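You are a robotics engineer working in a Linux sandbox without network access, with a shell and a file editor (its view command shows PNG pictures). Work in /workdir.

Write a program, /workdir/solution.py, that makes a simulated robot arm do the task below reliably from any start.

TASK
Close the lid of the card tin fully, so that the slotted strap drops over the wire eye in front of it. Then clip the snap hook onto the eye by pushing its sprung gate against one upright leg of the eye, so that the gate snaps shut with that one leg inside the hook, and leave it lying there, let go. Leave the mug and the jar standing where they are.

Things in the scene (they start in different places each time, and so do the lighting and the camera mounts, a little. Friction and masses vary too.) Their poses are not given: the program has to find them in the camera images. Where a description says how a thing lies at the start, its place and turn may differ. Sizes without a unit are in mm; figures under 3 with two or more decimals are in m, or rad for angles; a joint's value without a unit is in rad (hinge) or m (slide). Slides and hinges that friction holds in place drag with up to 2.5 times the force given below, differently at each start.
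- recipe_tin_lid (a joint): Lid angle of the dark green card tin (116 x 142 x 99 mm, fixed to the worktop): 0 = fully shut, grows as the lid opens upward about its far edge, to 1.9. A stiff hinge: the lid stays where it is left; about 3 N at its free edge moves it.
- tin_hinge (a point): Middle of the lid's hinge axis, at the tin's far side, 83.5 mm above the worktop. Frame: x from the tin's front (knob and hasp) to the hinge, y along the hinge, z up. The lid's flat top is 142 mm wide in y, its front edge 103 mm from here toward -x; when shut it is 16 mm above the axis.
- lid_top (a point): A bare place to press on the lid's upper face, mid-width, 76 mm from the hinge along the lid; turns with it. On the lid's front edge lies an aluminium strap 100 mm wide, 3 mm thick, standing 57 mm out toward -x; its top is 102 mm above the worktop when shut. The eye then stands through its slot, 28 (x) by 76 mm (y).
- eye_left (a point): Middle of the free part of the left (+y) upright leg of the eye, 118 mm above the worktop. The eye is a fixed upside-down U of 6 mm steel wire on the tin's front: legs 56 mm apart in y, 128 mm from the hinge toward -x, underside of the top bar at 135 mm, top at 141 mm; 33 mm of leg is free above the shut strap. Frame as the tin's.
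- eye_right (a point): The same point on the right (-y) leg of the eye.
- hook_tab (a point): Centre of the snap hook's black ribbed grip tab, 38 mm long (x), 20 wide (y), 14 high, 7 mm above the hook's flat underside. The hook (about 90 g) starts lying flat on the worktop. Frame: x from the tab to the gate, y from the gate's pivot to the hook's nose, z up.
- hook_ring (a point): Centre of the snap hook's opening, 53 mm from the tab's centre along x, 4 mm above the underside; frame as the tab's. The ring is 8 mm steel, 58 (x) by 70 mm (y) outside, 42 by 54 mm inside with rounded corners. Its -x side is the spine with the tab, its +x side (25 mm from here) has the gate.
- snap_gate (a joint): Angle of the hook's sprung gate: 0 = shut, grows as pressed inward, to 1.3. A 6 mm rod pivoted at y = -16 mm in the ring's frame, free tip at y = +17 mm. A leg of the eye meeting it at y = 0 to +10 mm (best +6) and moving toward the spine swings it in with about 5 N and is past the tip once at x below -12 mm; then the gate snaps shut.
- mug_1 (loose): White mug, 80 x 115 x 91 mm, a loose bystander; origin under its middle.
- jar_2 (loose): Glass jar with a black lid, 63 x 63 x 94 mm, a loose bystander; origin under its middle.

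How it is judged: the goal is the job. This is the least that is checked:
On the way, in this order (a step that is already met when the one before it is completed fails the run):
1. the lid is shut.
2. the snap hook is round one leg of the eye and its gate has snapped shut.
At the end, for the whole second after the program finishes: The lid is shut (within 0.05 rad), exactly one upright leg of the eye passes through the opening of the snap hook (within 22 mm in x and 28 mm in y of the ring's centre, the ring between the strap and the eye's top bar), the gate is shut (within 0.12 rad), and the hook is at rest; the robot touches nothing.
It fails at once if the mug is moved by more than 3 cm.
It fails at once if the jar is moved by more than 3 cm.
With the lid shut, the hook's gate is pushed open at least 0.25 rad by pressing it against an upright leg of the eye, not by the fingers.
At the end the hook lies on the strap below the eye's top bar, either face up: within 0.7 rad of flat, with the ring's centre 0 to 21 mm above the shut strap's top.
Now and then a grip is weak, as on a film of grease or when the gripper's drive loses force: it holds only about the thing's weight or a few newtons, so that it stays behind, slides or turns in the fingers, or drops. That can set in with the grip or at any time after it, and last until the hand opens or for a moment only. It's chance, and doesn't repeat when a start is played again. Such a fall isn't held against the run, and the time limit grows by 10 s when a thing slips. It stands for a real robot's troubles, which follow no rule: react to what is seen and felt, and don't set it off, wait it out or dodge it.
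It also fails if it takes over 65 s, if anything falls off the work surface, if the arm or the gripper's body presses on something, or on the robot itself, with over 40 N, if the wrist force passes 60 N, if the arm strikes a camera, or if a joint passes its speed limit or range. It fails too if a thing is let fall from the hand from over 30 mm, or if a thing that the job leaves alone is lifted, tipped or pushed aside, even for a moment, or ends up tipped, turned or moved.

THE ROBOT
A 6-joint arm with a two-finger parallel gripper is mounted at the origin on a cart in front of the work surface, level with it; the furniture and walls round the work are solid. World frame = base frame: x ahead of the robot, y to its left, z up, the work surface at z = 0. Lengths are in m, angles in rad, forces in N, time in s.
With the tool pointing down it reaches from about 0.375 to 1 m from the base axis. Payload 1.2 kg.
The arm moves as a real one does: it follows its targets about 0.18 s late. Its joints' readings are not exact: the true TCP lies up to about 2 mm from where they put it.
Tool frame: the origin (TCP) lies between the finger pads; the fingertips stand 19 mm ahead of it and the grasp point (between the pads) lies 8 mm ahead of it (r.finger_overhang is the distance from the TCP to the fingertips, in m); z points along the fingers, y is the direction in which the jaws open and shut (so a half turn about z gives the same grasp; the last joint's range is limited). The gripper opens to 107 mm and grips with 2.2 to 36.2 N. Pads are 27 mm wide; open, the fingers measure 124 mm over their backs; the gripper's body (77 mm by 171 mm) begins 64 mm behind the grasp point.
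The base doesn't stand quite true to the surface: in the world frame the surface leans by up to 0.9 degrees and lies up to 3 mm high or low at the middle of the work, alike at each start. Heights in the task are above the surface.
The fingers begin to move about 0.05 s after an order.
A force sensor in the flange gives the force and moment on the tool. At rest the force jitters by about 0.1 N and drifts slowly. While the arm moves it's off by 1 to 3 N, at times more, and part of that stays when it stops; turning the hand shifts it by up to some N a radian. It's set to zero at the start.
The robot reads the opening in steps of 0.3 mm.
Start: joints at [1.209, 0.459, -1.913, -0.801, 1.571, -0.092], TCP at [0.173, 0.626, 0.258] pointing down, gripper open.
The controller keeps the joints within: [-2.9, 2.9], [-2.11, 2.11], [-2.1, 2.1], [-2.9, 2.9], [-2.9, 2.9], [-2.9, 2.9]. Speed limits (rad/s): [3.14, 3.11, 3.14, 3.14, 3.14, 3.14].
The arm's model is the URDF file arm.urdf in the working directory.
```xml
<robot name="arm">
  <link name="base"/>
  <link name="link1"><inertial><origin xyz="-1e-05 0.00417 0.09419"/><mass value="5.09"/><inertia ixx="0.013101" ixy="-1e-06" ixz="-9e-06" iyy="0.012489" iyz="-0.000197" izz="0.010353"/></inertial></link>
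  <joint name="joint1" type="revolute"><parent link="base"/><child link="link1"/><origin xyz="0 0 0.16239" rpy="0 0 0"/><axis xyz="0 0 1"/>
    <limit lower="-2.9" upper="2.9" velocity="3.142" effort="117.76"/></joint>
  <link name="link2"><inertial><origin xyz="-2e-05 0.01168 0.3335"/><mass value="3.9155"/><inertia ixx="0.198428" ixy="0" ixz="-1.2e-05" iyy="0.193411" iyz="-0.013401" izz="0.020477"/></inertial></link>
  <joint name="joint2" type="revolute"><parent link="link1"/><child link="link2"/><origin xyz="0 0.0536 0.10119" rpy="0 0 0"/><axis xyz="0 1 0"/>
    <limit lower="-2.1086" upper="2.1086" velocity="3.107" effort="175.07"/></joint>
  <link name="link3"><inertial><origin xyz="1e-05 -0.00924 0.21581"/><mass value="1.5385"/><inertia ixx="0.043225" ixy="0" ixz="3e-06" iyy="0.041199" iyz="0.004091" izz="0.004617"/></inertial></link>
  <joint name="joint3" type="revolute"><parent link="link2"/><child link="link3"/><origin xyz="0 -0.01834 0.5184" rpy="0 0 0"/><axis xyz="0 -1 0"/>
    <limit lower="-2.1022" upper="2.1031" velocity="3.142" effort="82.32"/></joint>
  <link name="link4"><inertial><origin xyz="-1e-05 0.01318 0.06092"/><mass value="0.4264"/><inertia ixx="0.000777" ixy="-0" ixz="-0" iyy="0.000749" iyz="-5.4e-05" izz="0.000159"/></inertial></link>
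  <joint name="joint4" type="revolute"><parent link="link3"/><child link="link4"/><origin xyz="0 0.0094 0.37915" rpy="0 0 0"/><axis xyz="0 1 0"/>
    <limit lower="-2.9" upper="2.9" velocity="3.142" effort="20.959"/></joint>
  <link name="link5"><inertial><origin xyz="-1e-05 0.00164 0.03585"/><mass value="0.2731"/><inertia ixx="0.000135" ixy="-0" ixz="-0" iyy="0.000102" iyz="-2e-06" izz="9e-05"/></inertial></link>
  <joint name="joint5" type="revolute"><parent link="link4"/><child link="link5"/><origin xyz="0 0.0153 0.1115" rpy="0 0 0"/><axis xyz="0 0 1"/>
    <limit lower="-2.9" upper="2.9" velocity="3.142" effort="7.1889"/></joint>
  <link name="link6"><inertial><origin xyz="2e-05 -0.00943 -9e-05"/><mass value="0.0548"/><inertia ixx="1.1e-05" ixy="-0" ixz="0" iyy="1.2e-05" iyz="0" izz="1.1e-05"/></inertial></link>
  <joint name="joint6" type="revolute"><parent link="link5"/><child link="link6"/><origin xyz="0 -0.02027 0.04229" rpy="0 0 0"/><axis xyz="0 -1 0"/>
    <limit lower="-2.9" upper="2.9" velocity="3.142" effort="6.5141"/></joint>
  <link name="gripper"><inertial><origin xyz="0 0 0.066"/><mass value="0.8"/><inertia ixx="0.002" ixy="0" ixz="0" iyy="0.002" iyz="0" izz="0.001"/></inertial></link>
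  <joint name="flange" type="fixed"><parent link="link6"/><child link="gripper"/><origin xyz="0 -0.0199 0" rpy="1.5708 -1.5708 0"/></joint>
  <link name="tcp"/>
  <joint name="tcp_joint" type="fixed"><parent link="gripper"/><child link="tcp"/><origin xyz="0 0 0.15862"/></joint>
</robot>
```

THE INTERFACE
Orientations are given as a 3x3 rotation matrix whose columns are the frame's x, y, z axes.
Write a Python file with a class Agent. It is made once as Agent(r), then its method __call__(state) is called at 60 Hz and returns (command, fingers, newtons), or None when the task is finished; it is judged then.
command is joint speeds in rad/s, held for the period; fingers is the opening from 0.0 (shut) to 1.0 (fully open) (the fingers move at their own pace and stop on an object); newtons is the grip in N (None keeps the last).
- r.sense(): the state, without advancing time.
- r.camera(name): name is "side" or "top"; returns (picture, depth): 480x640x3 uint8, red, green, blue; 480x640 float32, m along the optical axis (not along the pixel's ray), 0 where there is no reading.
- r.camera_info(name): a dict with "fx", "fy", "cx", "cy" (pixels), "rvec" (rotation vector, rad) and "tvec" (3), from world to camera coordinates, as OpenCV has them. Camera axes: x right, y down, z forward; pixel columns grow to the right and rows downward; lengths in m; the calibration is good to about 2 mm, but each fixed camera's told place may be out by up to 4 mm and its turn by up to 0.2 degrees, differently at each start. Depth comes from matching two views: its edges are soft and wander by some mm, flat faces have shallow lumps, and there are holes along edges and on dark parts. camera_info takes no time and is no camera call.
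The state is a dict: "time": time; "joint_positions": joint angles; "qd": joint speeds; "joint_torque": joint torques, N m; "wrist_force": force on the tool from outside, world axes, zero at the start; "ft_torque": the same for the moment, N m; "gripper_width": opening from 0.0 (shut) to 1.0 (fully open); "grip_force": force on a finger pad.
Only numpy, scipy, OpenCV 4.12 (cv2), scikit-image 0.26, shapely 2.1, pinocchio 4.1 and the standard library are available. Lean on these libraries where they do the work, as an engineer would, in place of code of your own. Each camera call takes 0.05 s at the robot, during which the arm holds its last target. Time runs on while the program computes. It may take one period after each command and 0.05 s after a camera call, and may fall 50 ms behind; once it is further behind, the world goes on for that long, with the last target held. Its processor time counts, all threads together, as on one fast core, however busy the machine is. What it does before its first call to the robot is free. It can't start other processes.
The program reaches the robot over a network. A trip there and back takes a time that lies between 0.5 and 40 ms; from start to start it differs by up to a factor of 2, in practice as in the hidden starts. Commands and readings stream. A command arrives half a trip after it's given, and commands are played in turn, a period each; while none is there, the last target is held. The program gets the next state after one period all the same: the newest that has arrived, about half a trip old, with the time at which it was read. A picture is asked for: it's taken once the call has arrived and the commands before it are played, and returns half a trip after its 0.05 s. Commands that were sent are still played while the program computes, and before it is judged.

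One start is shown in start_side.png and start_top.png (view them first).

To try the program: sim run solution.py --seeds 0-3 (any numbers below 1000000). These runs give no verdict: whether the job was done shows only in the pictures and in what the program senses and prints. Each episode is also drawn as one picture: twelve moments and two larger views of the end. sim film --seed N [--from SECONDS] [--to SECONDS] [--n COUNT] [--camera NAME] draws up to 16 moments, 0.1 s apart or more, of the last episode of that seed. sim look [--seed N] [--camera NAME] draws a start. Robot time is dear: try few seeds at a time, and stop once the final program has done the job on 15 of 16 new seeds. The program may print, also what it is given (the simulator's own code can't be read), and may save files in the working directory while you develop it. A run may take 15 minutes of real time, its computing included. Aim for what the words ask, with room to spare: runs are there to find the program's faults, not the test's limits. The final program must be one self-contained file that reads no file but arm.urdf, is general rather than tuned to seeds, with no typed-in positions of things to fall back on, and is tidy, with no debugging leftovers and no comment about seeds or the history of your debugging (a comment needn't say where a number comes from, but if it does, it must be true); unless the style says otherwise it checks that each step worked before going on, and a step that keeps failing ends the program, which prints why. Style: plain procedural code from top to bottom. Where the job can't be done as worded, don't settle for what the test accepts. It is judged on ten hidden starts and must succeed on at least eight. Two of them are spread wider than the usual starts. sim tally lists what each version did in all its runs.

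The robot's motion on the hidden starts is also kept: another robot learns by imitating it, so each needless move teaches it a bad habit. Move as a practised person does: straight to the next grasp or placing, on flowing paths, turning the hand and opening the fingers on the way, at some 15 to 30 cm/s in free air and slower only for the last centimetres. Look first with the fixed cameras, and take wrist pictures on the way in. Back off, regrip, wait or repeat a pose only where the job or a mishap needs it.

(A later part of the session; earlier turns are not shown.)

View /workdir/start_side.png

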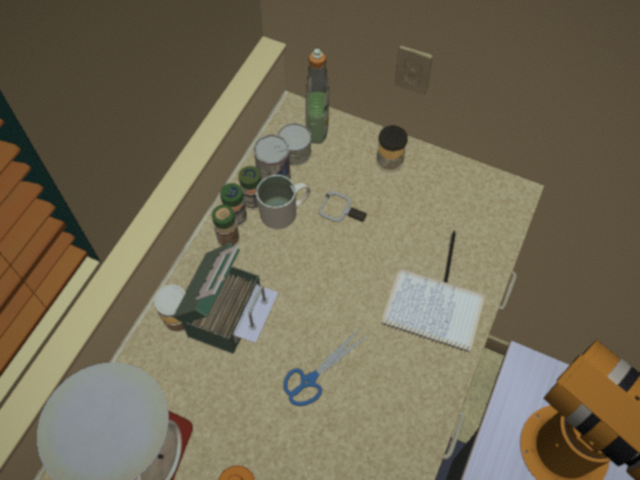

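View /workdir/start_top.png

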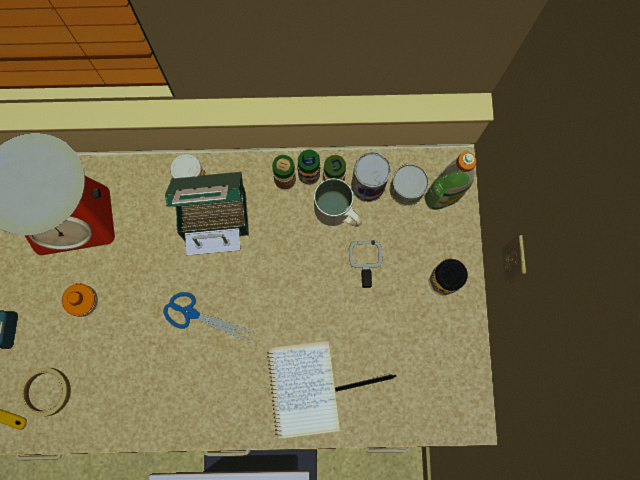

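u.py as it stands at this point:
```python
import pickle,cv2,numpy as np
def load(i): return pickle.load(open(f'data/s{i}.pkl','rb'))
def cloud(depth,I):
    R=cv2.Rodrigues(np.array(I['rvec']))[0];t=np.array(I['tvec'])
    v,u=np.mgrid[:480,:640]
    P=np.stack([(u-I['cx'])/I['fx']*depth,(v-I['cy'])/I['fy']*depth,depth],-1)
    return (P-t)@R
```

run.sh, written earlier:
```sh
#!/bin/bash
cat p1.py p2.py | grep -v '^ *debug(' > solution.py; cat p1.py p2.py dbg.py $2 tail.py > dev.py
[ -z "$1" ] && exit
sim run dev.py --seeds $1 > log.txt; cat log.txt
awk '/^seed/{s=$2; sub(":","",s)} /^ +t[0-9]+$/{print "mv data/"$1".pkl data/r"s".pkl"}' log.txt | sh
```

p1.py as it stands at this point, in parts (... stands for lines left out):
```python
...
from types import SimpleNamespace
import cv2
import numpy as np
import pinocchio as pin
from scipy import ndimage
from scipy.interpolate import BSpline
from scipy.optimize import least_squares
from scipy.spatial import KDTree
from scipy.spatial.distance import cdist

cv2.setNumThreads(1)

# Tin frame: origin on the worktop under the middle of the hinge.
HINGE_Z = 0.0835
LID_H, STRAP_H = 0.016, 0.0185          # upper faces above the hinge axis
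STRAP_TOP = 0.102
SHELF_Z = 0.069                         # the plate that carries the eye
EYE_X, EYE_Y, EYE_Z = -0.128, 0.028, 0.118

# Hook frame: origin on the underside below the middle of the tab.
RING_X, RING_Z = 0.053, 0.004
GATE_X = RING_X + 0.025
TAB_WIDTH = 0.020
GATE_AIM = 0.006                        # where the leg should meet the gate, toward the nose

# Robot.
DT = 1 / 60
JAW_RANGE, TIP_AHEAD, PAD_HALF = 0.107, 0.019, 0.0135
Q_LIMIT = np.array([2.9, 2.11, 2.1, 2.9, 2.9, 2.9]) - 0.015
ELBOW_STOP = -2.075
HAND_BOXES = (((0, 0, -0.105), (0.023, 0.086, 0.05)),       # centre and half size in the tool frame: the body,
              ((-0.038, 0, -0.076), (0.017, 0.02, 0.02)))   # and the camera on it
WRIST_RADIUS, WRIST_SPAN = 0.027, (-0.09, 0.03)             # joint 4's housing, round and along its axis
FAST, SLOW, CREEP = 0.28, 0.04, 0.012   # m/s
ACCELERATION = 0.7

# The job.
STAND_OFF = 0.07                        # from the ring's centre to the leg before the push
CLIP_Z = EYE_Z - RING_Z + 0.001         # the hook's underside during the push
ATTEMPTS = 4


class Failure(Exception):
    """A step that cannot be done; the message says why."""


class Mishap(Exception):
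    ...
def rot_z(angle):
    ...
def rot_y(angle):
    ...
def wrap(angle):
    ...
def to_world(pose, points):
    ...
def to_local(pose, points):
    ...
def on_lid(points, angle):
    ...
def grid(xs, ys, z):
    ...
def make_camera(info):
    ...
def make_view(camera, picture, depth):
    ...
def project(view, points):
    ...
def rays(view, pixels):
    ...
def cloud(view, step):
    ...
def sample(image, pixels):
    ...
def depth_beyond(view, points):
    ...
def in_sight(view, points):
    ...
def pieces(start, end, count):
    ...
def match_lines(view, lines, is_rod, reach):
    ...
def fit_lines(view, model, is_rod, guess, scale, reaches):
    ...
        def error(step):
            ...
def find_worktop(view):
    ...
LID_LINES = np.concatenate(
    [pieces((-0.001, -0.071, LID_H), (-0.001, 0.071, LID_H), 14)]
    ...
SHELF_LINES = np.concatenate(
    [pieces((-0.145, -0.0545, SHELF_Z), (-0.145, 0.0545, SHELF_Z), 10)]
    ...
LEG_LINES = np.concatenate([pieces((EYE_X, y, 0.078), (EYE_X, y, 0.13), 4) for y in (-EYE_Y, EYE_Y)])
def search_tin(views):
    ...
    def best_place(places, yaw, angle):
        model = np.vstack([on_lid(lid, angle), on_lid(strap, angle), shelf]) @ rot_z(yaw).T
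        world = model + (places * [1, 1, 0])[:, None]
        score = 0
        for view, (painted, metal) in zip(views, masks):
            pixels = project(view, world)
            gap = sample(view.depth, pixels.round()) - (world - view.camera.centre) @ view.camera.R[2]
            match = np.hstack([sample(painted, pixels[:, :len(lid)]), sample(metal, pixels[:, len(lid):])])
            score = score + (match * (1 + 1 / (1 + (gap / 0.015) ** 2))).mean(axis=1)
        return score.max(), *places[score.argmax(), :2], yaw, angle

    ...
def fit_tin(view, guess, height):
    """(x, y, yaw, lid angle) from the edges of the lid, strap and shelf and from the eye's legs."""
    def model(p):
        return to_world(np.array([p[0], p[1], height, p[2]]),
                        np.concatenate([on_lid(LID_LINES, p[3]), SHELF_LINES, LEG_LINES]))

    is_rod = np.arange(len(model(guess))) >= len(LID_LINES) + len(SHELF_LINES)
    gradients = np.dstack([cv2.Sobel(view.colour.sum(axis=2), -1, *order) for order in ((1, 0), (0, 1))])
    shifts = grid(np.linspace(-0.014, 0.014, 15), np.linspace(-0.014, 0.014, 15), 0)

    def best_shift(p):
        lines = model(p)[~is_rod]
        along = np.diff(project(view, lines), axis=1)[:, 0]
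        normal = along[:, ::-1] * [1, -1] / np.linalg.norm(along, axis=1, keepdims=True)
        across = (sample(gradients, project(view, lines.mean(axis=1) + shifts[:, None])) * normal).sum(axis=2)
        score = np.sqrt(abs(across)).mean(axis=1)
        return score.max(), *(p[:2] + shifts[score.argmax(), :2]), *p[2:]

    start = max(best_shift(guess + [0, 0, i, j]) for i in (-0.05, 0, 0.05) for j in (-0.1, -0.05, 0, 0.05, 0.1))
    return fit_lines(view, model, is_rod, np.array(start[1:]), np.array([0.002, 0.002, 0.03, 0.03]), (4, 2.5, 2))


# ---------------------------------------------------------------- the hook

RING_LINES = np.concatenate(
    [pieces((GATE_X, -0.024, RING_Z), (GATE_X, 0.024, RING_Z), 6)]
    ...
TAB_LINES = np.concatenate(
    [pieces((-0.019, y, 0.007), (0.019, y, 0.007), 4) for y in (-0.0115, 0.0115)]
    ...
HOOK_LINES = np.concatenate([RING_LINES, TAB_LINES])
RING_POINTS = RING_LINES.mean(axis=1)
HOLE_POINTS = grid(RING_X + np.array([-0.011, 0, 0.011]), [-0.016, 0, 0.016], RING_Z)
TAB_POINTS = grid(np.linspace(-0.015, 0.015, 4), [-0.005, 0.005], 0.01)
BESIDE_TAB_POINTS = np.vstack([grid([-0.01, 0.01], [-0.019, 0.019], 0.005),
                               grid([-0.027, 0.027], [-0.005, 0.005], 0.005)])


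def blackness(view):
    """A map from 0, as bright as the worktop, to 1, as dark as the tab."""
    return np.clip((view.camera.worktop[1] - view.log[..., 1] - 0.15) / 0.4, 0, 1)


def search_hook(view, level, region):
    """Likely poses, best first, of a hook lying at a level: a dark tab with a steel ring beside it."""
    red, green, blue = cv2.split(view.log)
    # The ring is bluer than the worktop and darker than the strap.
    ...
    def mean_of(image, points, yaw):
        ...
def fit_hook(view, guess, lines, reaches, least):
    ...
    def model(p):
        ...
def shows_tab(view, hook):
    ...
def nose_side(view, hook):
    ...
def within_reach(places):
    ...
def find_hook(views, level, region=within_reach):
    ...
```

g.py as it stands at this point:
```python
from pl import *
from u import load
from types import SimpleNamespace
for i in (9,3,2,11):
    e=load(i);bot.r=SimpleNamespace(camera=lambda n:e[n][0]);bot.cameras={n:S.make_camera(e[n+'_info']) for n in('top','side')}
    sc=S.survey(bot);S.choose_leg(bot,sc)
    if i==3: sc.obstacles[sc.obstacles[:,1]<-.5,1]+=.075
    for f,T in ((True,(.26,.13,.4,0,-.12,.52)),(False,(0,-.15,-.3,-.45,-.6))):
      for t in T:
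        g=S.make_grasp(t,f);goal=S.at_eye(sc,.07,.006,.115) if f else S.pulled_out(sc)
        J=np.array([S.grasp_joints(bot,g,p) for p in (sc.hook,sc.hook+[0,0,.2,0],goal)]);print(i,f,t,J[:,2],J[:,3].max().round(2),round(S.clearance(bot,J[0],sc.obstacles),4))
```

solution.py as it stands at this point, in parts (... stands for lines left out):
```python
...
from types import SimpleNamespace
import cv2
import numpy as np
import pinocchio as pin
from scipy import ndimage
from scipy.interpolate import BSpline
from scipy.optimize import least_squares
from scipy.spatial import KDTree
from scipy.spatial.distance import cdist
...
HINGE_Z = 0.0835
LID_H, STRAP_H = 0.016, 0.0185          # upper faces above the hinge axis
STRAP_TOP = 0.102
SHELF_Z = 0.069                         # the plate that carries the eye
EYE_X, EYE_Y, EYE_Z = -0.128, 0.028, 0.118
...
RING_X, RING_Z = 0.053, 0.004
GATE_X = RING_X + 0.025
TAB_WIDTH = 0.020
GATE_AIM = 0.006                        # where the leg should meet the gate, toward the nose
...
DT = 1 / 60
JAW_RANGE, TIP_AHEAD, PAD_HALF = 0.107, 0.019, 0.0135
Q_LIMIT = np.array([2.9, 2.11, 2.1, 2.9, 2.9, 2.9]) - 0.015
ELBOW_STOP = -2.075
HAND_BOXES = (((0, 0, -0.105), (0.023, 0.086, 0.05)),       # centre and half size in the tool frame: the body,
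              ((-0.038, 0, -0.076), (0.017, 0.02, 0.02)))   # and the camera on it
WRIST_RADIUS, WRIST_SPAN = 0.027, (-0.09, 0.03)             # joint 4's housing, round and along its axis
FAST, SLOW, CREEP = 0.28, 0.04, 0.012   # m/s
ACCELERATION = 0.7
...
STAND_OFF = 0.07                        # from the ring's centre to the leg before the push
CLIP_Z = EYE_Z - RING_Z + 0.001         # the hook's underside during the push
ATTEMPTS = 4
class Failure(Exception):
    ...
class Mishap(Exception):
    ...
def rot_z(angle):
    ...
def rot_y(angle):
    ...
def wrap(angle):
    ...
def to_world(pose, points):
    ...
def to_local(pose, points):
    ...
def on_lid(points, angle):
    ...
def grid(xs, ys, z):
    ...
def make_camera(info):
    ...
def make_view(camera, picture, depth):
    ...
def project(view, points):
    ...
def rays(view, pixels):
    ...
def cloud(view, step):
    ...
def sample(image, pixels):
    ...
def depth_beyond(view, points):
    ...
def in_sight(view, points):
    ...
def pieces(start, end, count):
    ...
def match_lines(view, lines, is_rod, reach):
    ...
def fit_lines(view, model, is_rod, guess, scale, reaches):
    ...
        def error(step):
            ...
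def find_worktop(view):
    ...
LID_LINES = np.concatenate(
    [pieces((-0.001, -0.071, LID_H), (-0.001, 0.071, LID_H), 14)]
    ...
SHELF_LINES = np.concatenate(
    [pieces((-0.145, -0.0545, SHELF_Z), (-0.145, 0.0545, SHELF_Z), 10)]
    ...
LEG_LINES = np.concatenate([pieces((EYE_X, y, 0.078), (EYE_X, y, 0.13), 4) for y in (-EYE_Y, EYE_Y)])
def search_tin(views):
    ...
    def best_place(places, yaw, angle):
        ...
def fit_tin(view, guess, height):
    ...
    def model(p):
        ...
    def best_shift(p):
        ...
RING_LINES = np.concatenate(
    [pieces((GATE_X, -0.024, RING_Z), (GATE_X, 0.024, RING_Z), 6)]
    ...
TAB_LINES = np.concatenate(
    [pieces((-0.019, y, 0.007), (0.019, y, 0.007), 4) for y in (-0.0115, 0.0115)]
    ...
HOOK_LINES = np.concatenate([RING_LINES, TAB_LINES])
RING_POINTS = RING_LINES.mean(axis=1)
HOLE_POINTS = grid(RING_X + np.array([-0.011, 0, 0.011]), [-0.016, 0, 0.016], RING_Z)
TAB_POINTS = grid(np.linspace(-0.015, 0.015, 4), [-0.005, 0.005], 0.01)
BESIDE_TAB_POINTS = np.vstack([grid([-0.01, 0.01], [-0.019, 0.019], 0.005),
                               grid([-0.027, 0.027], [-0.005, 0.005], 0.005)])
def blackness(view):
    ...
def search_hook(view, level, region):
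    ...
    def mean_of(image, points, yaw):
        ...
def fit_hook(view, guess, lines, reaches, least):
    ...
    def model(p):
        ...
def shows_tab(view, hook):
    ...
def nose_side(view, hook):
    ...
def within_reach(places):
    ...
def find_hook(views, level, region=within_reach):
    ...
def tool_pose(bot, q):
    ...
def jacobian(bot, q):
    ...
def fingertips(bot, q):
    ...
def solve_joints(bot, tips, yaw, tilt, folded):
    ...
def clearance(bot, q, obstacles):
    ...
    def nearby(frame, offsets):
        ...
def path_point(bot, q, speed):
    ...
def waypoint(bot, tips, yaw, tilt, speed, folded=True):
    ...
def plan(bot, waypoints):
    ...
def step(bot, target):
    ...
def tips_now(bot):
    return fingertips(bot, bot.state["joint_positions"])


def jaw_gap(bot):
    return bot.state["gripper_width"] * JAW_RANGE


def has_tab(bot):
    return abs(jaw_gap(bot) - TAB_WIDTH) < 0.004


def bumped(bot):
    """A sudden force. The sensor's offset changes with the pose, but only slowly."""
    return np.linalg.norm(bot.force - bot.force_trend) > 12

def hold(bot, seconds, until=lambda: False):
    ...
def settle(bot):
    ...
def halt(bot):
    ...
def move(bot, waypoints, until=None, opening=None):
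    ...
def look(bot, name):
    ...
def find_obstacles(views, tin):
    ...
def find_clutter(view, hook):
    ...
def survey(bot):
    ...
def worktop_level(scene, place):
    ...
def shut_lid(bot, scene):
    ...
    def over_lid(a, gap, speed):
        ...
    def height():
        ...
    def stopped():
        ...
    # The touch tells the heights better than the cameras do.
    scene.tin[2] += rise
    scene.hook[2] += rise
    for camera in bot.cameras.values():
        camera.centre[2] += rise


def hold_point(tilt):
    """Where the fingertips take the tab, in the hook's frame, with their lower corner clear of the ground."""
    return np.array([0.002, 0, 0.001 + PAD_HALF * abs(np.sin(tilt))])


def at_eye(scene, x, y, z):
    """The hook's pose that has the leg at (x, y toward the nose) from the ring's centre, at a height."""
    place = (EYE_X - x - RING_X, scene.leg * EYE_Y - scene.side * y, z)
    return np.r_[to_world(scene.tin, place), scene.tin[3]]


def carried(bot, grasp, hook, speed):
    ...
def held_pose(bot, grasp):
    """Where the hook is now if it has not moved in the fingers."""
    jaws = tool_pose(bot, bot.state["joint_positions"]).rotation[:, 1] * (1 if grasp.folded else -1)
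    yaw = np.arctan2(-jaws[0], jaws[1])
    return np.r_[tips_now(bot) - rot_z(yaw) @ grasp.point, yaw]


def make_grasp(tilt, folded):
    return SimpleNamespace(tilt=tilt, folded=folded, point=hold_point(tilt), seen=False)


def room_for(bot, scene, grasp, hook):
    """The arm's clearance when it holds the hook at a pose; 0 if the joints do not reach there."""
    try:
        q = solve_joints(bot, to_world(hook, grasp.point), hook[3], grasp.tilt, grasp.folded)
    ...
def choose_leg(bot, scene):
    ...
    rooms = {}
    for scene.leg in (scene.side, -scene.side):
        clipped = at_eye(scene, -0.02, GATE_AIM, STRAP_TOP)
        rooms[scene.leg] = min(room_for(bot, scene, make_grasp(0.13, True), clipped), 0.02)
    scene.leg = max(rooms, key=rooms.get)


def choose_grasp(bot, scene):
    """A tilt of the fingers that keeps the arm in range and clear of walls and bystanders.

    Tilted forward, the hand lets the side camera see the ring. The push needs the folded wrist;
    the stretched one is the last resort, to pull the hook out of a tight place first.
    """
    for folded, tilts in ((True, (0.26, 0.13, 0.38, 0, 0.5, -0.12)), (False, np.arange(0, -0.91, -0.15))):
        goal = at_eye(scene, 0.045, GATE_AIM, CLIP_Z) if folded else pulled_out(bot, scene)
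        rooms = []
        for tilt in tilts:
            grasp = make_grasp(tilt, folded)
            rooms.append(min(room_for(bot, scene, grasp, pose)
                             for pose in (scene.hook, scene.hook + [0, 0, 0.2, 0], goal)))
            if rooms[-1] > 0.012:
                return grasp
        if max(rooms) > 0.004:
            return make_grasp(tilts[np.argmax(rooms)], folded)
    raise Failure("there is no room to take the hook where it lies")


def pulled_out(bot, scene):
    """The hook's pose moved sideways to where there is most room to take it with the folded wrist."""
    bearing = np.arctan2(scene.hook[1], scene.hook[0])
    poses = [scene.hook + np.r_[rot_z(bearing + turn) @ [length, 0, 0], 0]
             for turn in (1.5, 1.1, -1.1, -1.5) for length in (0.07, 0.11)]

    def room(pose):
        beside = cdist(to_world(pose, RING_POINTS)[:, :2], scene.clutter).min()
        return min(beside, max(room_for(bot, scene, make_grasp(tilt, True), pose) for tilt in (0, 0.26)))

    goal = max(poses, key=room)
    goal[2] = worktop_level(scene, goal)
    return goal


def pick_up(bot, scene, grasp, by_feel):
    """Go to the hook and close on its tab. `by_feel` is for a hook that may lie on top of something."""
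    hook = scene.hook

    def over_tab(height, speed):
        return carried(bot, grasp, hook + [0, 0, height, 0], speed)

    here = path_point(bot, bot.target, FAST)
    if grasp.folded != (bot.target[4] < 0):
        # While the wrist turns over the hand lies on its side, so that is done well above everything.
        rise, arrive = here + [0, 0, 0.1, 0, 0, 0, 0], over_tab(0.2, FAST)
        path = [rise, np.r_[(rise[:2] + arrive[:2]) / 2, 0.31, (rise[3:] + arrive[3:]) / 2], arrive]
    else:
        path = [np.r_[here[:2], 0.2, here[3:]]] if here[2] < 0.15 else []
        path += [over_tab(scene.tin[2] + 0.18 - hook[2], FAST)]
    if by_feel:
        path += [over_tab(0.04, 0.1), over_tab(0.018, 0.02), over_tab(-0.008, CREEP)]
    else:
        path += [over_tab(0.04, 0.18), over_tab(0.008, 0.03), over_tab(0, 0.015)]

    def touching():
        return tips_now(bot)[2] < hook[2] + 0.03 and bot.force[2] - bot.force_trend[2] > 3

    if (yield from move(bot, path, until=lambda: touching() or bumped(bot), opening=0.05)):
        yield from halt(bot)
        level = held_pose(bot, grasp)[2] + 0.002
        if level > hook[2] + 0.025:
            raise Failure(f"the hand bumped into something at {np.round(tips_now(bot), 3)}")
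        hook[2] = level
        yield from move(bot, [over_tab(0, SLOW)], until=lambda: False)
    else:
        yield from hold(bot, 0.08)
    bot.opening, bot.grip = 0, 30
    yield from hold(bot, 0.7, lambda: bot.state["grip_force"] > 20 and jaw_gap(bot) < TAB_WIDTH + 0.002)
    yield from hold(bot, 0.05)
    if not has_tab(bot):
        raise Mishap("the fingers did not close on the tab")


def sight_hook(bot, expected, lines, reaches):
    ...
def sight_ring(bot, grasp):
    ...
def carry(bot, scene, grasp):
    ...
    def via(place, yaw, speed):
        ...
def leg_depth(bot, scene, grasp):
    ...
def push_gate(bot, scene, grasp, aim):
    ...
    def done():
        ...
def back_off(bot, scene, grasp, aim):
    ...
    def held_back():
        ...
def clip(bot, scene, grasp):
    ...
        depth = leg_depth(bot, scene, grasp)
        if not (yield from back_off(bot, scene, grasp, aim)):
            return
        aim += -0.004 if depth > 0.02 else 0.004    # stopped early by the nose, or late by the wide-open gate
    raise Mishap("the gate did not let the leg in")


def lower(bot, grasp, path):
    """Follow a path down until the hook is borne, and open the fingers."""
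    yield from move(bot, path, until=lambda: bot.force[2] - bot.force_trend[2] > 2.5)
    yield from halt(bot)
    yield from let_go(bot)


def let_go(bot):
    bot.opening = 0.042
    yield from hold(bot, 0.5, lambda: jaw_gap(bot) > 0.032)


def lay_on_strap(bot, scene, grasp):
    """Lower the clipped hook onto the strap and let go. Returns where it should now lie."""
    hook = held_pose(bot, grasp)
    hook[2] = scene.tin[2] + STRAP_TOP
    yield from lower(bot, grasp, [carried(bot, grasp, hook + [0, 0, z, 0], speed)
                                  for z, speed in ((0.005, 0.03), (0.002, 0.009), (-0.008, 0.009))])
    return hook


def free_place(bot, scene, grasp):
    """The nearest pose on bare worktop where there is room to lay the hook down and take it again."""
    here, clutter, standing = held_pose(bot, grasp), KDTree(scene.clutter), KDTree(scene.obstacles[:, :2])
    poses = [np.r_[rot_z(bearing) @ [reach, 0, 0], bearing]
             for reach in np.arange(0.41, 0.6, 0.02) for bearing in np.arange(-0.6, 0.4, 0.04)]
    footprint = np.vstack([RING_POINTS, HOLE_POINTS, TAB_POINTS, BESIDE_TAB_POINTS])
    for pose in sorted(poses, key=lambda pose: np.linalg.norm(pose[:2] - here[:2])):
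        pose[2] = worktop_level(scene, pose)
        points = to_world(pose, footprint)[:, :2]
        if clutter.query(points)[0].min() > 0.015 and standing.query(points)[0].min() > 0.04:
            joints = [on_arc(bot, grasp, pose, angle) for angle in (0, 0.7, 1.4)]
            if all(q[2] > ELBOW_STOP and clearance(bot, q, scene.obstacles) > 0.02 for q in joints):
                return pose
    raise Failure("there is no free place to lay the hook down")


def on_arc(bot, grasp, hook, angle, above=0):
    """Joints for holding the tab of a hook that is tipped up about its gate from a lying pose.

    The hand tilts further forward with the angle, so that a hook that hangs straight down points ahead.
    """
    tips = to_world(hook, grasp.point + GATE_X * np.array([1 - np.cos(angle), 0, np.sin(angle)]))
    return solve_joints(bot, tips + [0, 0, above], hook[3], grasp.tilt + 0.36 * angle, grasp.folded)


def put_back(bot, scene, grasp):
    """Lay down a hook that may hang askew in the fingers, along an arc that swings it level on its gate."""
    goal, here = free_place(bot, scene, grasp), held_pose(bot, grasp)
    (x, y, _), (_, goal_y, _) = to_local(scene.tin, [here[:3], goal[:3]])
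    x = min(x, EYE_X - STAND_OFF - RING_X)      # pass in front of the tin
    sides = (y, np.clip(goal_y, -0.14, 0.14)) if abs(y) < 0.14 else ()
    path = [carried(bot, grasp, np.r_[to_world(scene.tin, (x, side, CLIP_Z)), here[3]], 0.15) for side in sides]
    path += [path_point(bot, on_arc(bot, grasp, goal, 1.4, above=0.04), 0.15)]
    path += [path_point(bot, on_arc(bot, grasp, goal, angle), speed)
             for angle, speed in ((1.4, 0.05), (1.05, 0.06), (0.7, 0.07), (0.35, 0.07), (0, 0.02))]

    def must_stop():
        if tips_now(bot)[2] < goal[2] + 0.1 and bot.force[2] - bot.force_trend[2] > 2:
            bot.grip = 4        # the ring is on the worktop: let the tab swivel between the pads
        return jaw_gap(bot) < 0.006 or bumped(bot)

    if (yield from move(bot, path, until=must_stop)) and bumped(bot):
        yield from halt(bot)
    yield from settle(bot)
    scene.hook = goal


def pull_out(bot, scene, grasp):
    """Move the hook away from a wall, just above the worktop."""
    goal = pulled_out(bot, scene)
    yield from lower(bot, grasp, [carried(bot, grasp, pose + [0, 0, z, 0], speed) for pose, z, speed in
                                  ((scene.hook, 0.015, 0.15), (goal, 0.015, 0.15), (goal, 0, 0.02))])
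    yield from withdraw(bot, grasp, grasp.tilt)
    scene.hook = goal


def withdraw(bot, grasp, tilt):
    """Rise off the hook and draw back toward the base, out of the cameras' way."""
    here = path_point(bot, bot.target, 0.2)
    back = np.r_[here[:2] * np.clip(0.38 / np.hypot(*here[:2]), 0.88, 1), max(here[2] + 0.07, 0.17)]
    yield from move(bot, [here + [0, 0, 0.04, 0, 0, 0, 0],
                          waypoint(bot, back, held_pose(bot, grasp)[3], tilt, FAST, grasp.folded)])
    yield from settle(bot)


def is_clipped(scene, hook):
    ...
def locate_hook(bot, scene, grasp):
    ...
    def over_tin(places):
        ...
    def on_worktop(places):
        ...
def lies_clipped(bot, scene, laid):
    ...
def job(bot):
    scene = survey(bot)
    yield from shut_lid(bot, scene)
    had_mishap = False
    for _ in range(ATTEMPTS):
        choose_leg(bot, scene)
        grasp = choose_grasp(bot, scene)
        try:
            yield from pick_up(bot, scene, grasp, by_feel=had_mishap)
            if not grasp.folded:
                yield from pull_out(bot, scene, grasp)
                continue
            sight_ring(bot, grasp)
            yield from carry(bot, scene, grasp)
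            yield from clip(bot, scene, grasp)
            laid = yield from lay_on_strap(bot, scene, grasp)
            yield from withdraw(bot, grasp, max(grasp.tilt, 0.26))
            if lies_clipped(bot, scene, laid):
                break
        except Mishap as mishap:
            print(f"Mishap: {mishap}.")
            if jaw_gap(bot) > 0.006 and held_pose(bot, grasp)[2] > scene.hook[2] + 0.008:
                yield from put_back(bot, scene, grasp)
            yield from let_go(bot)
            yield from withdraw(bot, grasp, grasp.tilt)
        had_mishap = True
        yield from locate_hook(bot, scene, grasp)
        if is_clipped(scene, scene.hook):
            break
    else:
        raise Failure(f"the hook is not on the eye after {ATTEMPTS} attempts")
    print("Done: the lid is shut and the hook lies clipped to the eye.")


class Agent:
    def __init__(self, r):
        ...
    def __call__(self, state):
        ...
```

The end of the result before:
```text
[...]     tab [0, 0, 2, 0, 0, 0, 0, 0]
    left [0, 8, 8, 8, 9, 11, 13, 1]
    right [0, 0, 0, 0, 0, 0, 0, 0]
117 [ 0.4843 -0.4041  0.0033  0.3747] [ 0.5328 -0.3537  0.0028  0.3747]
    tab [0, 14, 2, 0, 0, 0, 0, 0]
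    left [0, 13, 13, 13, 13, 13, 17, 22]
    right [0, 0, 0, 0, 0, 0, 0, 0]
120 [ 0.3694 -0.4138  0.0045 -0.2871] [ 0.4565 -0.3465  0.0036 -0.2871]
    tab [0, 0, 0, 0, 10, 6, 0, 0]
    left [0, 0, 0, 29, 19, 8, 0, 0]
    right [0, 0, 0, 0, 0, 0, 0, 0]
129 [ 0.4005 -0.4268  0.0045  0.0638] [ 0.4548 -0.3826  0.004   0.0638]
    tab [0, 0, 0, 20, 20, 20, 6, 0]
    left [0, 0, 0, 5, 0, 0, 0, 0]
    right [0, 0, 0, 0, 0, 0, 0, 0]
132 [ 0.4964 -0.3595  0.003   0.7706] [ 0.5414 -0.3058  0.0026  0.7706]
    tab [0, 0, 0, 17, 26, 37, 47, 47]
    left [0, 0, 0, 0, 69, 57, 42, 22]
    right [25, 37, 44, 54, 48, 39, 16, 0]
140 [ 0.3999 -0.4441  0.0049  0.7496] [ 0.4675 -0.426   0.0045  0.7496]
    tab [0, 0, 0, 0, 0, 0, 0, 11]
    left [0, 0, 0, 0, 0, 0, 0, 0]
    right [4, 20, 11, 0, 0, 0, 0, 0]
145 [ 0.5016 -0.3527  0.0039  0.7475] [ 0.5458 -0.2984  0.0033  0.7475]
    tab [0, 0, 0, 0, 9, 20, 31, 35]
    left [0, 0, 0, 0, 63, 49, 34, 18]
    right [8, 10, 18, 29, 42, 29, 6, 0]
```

```bash
cd /workdir; python3 - <<'E'
s=open('p1.py').read()
def rep(a,b):
    global s
    assert a in s,a
    s=s.replace(a,b)
rep("(match * (1 + 1 / (1 + (gap / 0.015) ** 2))).mean(axis=1)","(0.5 * match + (1 + match) / (1 + (gap / 0.015) ** 2)).mean(axis=1)")
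rep('''    start = max(best_shift(guess + [0, 0, i, j]) for i in (-0.05, 0, 0.05) for j in (-0.1, -0.05, 0, 0.05, 0.1))
    return fit_lines(view, model, is_rod, np.array(start[1:]), np''','''    for turns, swings in (([0], np.linspace(-0.24, 0.24, 13)), ([-0.05, 0, 0.05], [-0.02, 0.02])):
        guess = np.array(max(best_shift(guess + [0, 0, turn, swing]) for turn in turns for swing in swings)[1:])
    return fit_lines(view, model, is_rod, guess, np''')
rep("TAB_WIDTH = 0.020\n","TAB_WIDTH, BAR_WIDTH, BAR_Y = 0.020, 0.008, 0.031\n")
open('p1.py','w').write(s)

s=open('p2.py').read()
rep('''def has_tab(bot):
    return abs(jaw_gap(bot) - TAB_WIDTH) < 0.004
''','''def holding(bot, grasp):
    return abs(jaw_gap(bot) - grasp.width) < 0.004
''')
s=s.replace("has_tab(bot)","holding(bot, grasp)")
a=s.index('def hold_point');b=s.index('def at_eye')
s=s[:a]+s[b:]
rep('''def make_grasp(tilt, folded):
    return SimpleNamespace(tilt=tilt, folded=folded, point=hold_point(tilt), seen=False)
''','''def make_grasp(tilt, folded, bar=0):
    """A hold on the tab, or on the ring's left (+1) or right (-1) bar.

    `point` is the fingertips' place in the hook's frame, with their lower corner just clear of the ground.
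    """
    x, y = (RING_X + 0.006 * tilt, bar * BAR_Y) if bar else (0.002, 0)
    return SimpleNamespace(tilt=tilt, folded=folded, width=BAR_WIDTH if bar else TAB_WIDTH, seen=False,
                           point=np.array([x, y, 0.001 + PAD_HALF * abs(np.sin(tilt))]))
''')
a=s.index('def choose_grasp');b=s.index('def pick_up')
s=s[:a]+'''def choose_grasp(bot, scene):
    """A hold on the tab for the push, clear of walls and bystanders; None if there is no room for one.

    The push needs the folded wrist. Tilted forward, the hand lets the cameras see the ring.
    """
    poses = (scene.hook, scene.hook + [0, 0, 0.2, 0], at_eye(scene, 0.045, GATE_AIM, CLIP_Z))
    best, most = None, 0.007
    for tilt in (0.26, 0.13, 0.38, 0, 0.5, -0.12):
        grasp = make_grasp(tilt, folded=True)
        room = min(room_for(bot, scene, grasp, pose) for pose in poses)
        if room > 0.012:
            return grasp
        if room > most:
            best, most = grasp, room
    return best


def bare_poses(scene, near):
    """Poses of the hook, pointing away from the base, on bare worktop; the nearest to a place first."""
    clutter, standing = KDTree(scene.clutter), KDTree(scene.obstacles[:, :2])
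    poses = [np.r_[rot_z(bearing) @ [reach, 0, 0], bearing]
             for reach in np.arange(0.41, 0.64, 0.02) for bearing in np.arange(-0.7, 0.4, 0.04)]
    for pose in sorted(poses, key=lambda pose: np.linalg.norm(pose[:2] - near[:2])):
        pose[2] = worktop_level(scene, pose)
        points = to_world(pose, FOOTPRINT)[:, :2]
        if clutter.query(points)[0].min() > 0.015 and standing.query(points)[0].min() > 0.03:
            yield pose


def choose_pull(bot, scene):
    """For a hook in a tight place: a hold with the stretched wrist, and a roomy pose to move it to."""
    grasps = [make_grasp(tilt, False) for tilt in (-0.45, -0.3, -0.15, 0, -0.6, -0.75)]
    grasps += [make_grasp(tilt, False, bar) for tilt in (-0.3, -0.15, 0, -0.45) for bar in (1, -1)]
    rooms = [min(room_for(bot, scene, grasp, scene.hook), 0.016) for grasp in grasps]
    goals = list(islice((pose for pose in bare_poses(scene, scene.hook)
                         if room_for(bot, scene, make_grasp(0.26, True), pose) > 0.025), 30))
    standing = KDTree(scene.obstacles[:, :2])
    for room, grasp in sorted(zip(rooms, grasps), key=lambda pair: -pair[0]):
        for goal in goals if room > 0.004 else []:
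            way = np.linspace(goal, scene.hook, 6, endpoint=False)
            if all(standing.query(to_world(pose, FOOTPRINT)[:, :2])[0].min() > 0.01
                   and room_for(bot, scene, grasp, pose) > 0.7 * room for pose in way):
                return grasp, goal
    raise Failure("there is no room to take the hook where it lies")


'''+s[b:]
rep("close on its tab. `by_feel` is for a hook that may lie on top of something.","close on it. `by_feel` goes down until the fingertips touch what it lies on.")
rep('''        rise, arrive = here + [0, 0, 0.1, 0, 0, 0, 0], over_tab(0.2, FAST)
        path = [rise, np.r_[(rise[:2] + arrive[:2]) / 2, 0.31, (rise[3:] + arrive[3:]) / 2], arrive]
    else:
        path = [np.r_[here[:2], 0.2, here[3:]]] if here[2] < 0.15 else []
        path += [over_tab(scene.tin[2] + 0.18 - hook[2], FAST)]
''','''        arrive = over_hook(0.2, FAST)
        path = [rise, np.r_[(rise[:2] + arrive[:2]) / 2, 0.31, (rise[3:] + arrive[3:]) / 2], arrive]
    else:
        path = [rise] if here[2] < 0.15 else []
        path += [over_hook(scene.tin[2] + 0.18 - hook[2], FAST)]
''')
rep("    if grasp.folded != (bot","    rise = np.r_[here[:2], max(here[2], 0.2), here[3:]]\n    if grasp.folded != (bot")
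s=s.replace("over_tab","over_hook")
rep("opening=0.05))","opening=grasp.width + 0.028))")
rep("held_pose(bot, grasp)[2] + 0.002\n","held_pose(bot, grasp)[2] + 0.0012\n")
rep("jaw_gap(bot) < TAB_WIDTH + 0.002","jaw_gap(bot) < grasp.width + 0.002")
rep("did not close on the tab","did not close on the hook")
a=s.index('def lower(');b=s.index('def lay_on_strap')
s=s[:a]+'''def lower(bot, path):
    """Follow a path down until the hook is borne."""
    yield from move(bot, path, until=lambda: bot.force[2] - bot.force_trend[2] > 2.5 or bumped(bot))
    yield from halt(bot)


def let_go(bot, grasp):
    bot.opening = grasp.width + 0.022
    yield from hold(bot, 0.5, lambda: jaw_gap(bot) > grasp.width + 0.012)


'''+s[b:]
rep('''    yield from lower(bot, grasp, [carried(bot, grasp, hook + [0, 0, z, 0], speed)
                                  for z, speed in ((0.005, 0.03), (0.002, 0.009), (-0.008, 0.009))])
''','''    yield from lower(bot, [carried(bot, grasp, hook + [0, 0, z, 0], speed)
                           for z, speed in ((0.005, 0.03), (0.002, 0.009), (-0.008, 0.009))])
    yield from let_go(bot, grasp)
''')
a=s.index('def free_place');b=s.index('def on_arc')
s=s[:a]+s[b:]
rep('''    goal, here = free_place(bot, scene, grasp), held_pose(bot, grasp)
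''','''    here = held_pose(bot, grasp)
    for goal in bare_poses(scene, here):
        joints = (on_arc(bot, grasp, goal, angle) for angle in (0, 0.7, 1.4))
        if all(q[2] > ELBOW_STOP and clearance(bot, q, scene.obstacles) > 0.02 for q in joints):
            break
    else:
        raise Failure("there is no free place to lay the hook down")
''')
a=s.index('def pull_out');b=s.index('def withdraw')
s=s[:a]+'''def pull_out(bot, scene, grasp, goal):
    """Move the hook to a roomier pose, just above the worktop, and let go."""
    path = [carried(bot, grasp, pose + [0, 0, 0.018, 0], 0.18) for pose in np.linspace(scene.hook, goal, 4)]
    yield from lower(bot, path + [carried(bot, grasp, goal + [0, 0, z, 0], 0.02) for z in (0.003, -0.001)])
    held, scene.hook = holding(bot, grasp), held_pose(bot, grasp)
    if not held:
        raise Mishap("the hook slipped from the fingers")
    if scene.hook[2] > goal[2] + 0.008:
        raise Mishap("the hook caught on something")
    yield from let_go(bot, grasp)


'''+s[b:]
rep('''        debug('grasp', grasp.tilt, grasp.folded, scene.leg)
        try:
            yield from pick_up(bot, scene, grasp, by_feel=had_mishap)
            if not grasp.folded:
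                yield from pull_out(bot, scene, grasp)
                continue
''','''        try:
            if grasp is None:
                grasp, goal = choose_pull(bot, scene)
                debug('pull', grasp.tilt, grasp.point, goal)
                yield from pick_up(bot, scene, grasp, by_feel=had_mishap or grasp.width == BAR_WIDTH)
                yield from pull_out(bot, scene, grasp, goal)
                continue
            debug('grasp', grasp.tilt, scene.leg)
            yield from pick_up(bot, scene, grasp, by_feel=had_mishap)
''')
rep('''            if jaw_gap(bot) > 0.006 and held_pose''','''            if grasp.folded and jaw_gap(bot) > 0.006 and held_pose''')
rep("            yield from let_go(bot)\n","            yield from let_go(bot, grasp)\n")
open('p2.py','w').write(s)
s=open('p1.py').read()
rep("from types","from itertools import islice\nfrom types")
rep("from scipy.spatial.distance import cdist\n","")
rep("\n\n\ndef blackness","\nFOOTPRINT = np.vstack([RING_POINTS, HOLE_POINTS, TAB_POINTS, BESIDE_TAB_POINTS])\n\n\ndef blackness")
rep("ATTEMPTS = 4","ATTEMPTS = 5")
open('p1.py','w').write(s)
E
cat > g4.py <<'E'
exec(open('p1.py').read()+open('p2.py').read()+open('dbg.py').read())
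from u import load
import time
D=debug
for i in (104,106,108,110,111,112,117,120,121,125,129,132,136,138,140,145,*range(12)):
    e=load(i);bot=Agent(None).bot;bot.r=SimpleNamespace(camera=lambda n:e[n][0]);bot.cameras={n:make_camera(e[n+'_info']) for n in('top','side')}
    bot.state=dict(e['state']);bot.target=bot.state['joint_positions'].copy()
    debug=lambda *a:a[0]=='survey' and print(i,a[1],round(a[2],2),np.round(a[3],2),a[4],end=' ')
    sc=survey(bot);out={}
    def run(name,g):
        Q=[]
        try:
            o=next(g)
            while 1:
                q=bot.target;tip=fingertips(bot,q);Q.append(q)
                o=g.send(dict(bot.state,joint_positions=q,gripper_width=max(o[1],W/.107),wrist_force=np.array([0,0,40. if name=='lid' and tip[2]<.1005 else 0])))
        except (StopIteration,Mishap): pass
        bot.force=bot.force_trend=np.zeros(3)
        out[name]=(round(len(Q)/60,1),int(1e3*min(clearance(bot,q,sc.obstacles) for q in Q[::4])))
    W=0;run('lid',shut_lid(bot,sc));choose_leg(bot,sc);g=choose_grasp(bot,sc)
    try:
      if g is None:
        t=time.time();g,goal=choose_pull(bot,sc);W=g.width;print('\n     PULL',g.tilt,g.point[1],goal,round(time.time()-t,2),end=' ')
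        run('pick0',pick_up(bot,sc,g,False));run('pull',pull_out(bot,sc,g,goal));g=choose_grasp(bot,sc)
      W=.02;run('pick',pick_up(bot,sc,g,False));run('carry',carry(bot,sc,g));print(g.tilt,out)
    except Failure as f: print('FAIL',f)
E
./run.sh; python3 g4.py
```

```text
104 [ 0.6645 -0.0169  0.     -0.5701] 0.63 [0.92 0.89] [ 0.4594 -0.1048  0.0021 -0.3717] 0.26 {'lid': (5.2, 52), 'pick': (3.8, 44), 'carry': (1.8, 44)}
106 [ 0.7542 -0.0307  0.     -0.0176] 1.18 [0.91 0.78] [ 0.3365 -0.3902  0.0029 -0.2688] 
     PULL -0.6 0.0 [ 0.3901 -0.3286  0.0001 -0.7   ] 0.13 0.26 {'lid': (6.1, 40), 'pick0': (3.7, 29), 'pull': (1.2, 29), 'pick': (4.0, 39), 'carry': (2.1, 39)}
108 [ 0.6668  0.0808  0.     -0.0666] 0.72 [0.92 0.9 ] [ 0.393  -0.3789  0.0043 -0.3732] 
     PULL -0.45 0.0 [ 0.4054 -0.3414  0.0023 -0.7   ] 0.28 0.26 {'lid': (5.0, 50), 'pick0': (3.7, 41), 'pull': (1.0, 41), 'pick': (4.0, 28), 'carry': (2.5, 28)}
110 [0.7404 0.0271 0.     0.369 ] 0.9 [0.95 0.86] [ 0.4869 -0.407   0.0057  0.2097] 
     PULL -0.3 0.0 [ 0.5102 -0.3343  0.0052 -0.58  ] 0.19 0.26 {'lid': (5.5, 39), 'pick0': (3.5, 22), 'pull': (1.3, 22), 'pick': (4.0, 33), 'carry': (1.9, 33)}
111 [0.7423 0.0655 0.     0.1153] 0.56 [0.86 0.88] [ 0.4416 -0.3687  0.0042 -0.3477] 0.5 {'lid': (4.9, 39), 'pick': (4.0, 9), 'carry': (2.4, 9)}
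112 [ 0.7332 -0.0589  0.     -0.3267] 0.81 [0.88 0.87] [ 0.4893 -0.3761  0.0026 -0.0119] 
     PULL 0 0.031 [ 0.5102 -0.3343  0.0026 -0.58  ] 0.17 0.26 {'lid': (5.6, 39), 'pick0': (3.1, 8), 'pull': (1.2, 8), 'pick': (4.1, 20), 'carry': (2.2, 31)}
117 [0.6722 0.042  0.     0.2146] 0.84 [0.88 0.86] [ 0.4843 -0.4041  0.0033  0.3747] 
     PULL 0 0.0 [ 0.5404 -0.3239  0.0009 -0.54  ] 0.2 0.26 {'lid': (5.3, 50), 'pick0': (3.5, 14), 'pull': (1.5, 14), 'pick': (4.1, 30), 'carry': (2.1, 38)}
120 [ 0.6339 -0.0119  0.      0.204 ] 0.77 [0.92 0.92] [ 0.3694 -0.4138  0.0045 -0.2871] 
     PULL -0.3 0.031 [ 0.4054 -0.3414  0.0001 -0.7   ] 0.15 0.26 {'lid': (5.7, 56), 'pick0': (3.3, 30), 'pull': (1.1, 30), 'pick': (4.0, 25), 'carry': (1.9, 25)}
121 [0.7295 0.0161 0.     0.0708] 0.73 [0.86 0.9 ] [ 0.5464 -0.3023  0.0029 -0.4487] 0.26 {'lid': (5.2, 39), 'pick': (3.8, 30), 'carry': (2.0, 30)}
125 [ 0.7425  0.0293  0.     -0.2547] 0.48 [0.9  0.92] [ 0.4374 -0.3167  0.0028 -0.2961] 0.26 {'lid': (4.9, 39), 'pick': (3.9, 27), 'carry': (2.4, 27)}
129 [ 0.7344 -0.0039  0.      0.1866] 0.83 [0.95 0.86] [ 0.4005 -0.4268  0.0045  0.0638] 
     PULL -0.45 0.0 [ 0.4054 -0.3414  0.0042 -0.7   ] 0.16 0.26 {'lid': (5.4, 39), 'pick0': (3.6, 20), 'pull': (1.3, 20), 'pick': (4.0, 28), 'carry': (2.0, 28)}
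132 [0.6796 0.0824 0.     0.2556] 0.88 [0.89 0.85] [ 0.4964 -0.3595  0.003   0.7706] 
     PULL -0.45 0.0 [ 0.4768 -0.3124  0.0018 -0.58  ] 0.2 0.26 {'lid': (5.2, 47), 'pick0': (3.5, 27), 'pull': (1.6, 14), 'pick': (4.0, 44), 'carry': (2.1, 52)}
136 [ 0.7444 -0.0372  0.     -0.3201] 0.91 [0.84 0.86] [ 0.4549 -0.2257  0.0015  0.3209] 0.26 {'lid': (5.7, 39), 'pick': (3.9, 39), 'carry': (1.9, 95)}
138 [0.74   0.0426 0.     0.2496] 0.85 [0.89 0.81] [ 0.5335 -0.263   0.0032  0.1072] 0.26 {'lid': (5.3, 39), 'pick': (3.9, 39), 'carry': (1.8, 74)}
140 [0.7453 0.0153 0.     0.093 ] 0.89 [0.86 0.86] [ 0.3999 -0.4441  0.0049  0.7496] 
     PULL 0 -0.031 [ 0.4935 -0.3233  0.004  -0.58  ] 0.2 0.26 {'lid': (5.5, 39), 'pick0': (3.6, 20), 'pull': (1.8, 19), 'pick': (4.1, 35), 'carry': (2.0, 41)}
145 [ 0.6748  0.1003  0.     -0.4132] 0.85 [0.91 0.85] [ 0.5016 -0.3527  0.0039  0.7475] 
     PULL -0.6 0.0 [ 0.5287 -0.2619  0.0023 -0.46  ] 0.2 0.26 {'lid': (5.1, 46), 'pick0': (3.6, 20), 'pull': (1.6, 17), 'pick': (4.0, 17), 'carry': (2.6, 74)}
0 [ 0.7411  0.0004  0.     -0.0736] 0.53 [0.88 0.92] [ 0.546  -0.167   0.0021  0.2797] 0.26 {'lid': (5.0, 39), 'pick': (3.8, 39), 'carry': (1.6, 48)}
1 [0.7166 0.1339 0.     0.3632] 0.59 [0.96 0.92] [ 0.5173 -0.2816  0.0042  0.0998] 0.26 {'lid': (4.8, 36), 'pick': (3.9, 39), 'carry': (2.1, 49)}
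2 [ 0.7419  0.019   0.     -0.2612] 0.52 [0.92 0.91] [ 0.4237 -0.3107  0.0015  0.5332] 0 {'lid': (5.0, 39), 'pick': (3.9, 20), 'carry': (2.3, 20)}
3 [ 0.6521 -0.0343  0.     -0.217 ] 0.58 [0.94 0.92] [ 0.4868 -0.2933  0.0032  0.4621] 0.26 {'lid': (5.4, 54), 'pick': (3.8, 15), 'carry': (2.1, 15)}
4 [0.7084 0.1172 0.     0.0046] 0.92 [0.89 0.86] [ 0.4138 -0.2804  0.0037  0.5077] 0.26 {'lid': (5.2, 39), 'pick': (4.0, 24), 'carry': (2.3, 24)}
5 [ 0.7067  0.1265  0.     -0.1712] 0.66 [0.92 0.92] [ 0.4697 -0.2009  0.0031  0.487 ] 0.26 {'lid': (4.8, 39), 'pick': (3.9, 39), 'carry': (2.2, 100)}
6 [0.7466 0.0401 0.     0.3096] 0.46 [0.93 0.9 ] [ 0.4629 -0.2024  0.0016 -0.6997] 0.26 {'lid': (4.9, 39), 'pick': (3.8, 39), 'carry': (1.6, 100)}
7 [0.6983 0.1361 0.     0.3901] 0.7 [0.9  0.92] [ 0.5204 -0.1897  0.0028  0.1437] 0.26 {'lid': (4.8, 39), 'pick': (3.9, 39), 'carry': (1.8, 95)}
8 [ 0.7288  0.0233  0.     -0.1619] 0.49 [0.9  0.92] [ 0.5332 -0.2102  0.0024 -0.5093] 0.26 {'lid': (4.9, 39), 'pick': (3.8, 39), 'carry': (1.9, 76)}
9 [ 0.6239 -0.0619  0.      0.0491] 0.83 [0.93 0.91] [ 0.4292 -0.1928  0.0017 -0.285 ] 0.38 {'lid': (5.9, 58), 'pick': (3.7, 16), 'carry': (1.5, 16)}
10 [ 0.7113  0.071   0.     -0.391 ] 0.44 [0.92 0.89] [ 0.5698 -0.0981  0.0015 -0.0714] 0.26 {'lid': (4.7, 39), 'pick': (3.8, 39), 'carry': (1.9, 55)}
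11 [ 0.6837 -0.0906  0.     -0.194 ] 0.86 [0.85 0.92] [ 0.4322 -0.3223  0.0028 -0.4767] 0.26 {'lid': (5.7, 47), 'pick': (3.8, 33), 'carry': (1.9, 33)}
```

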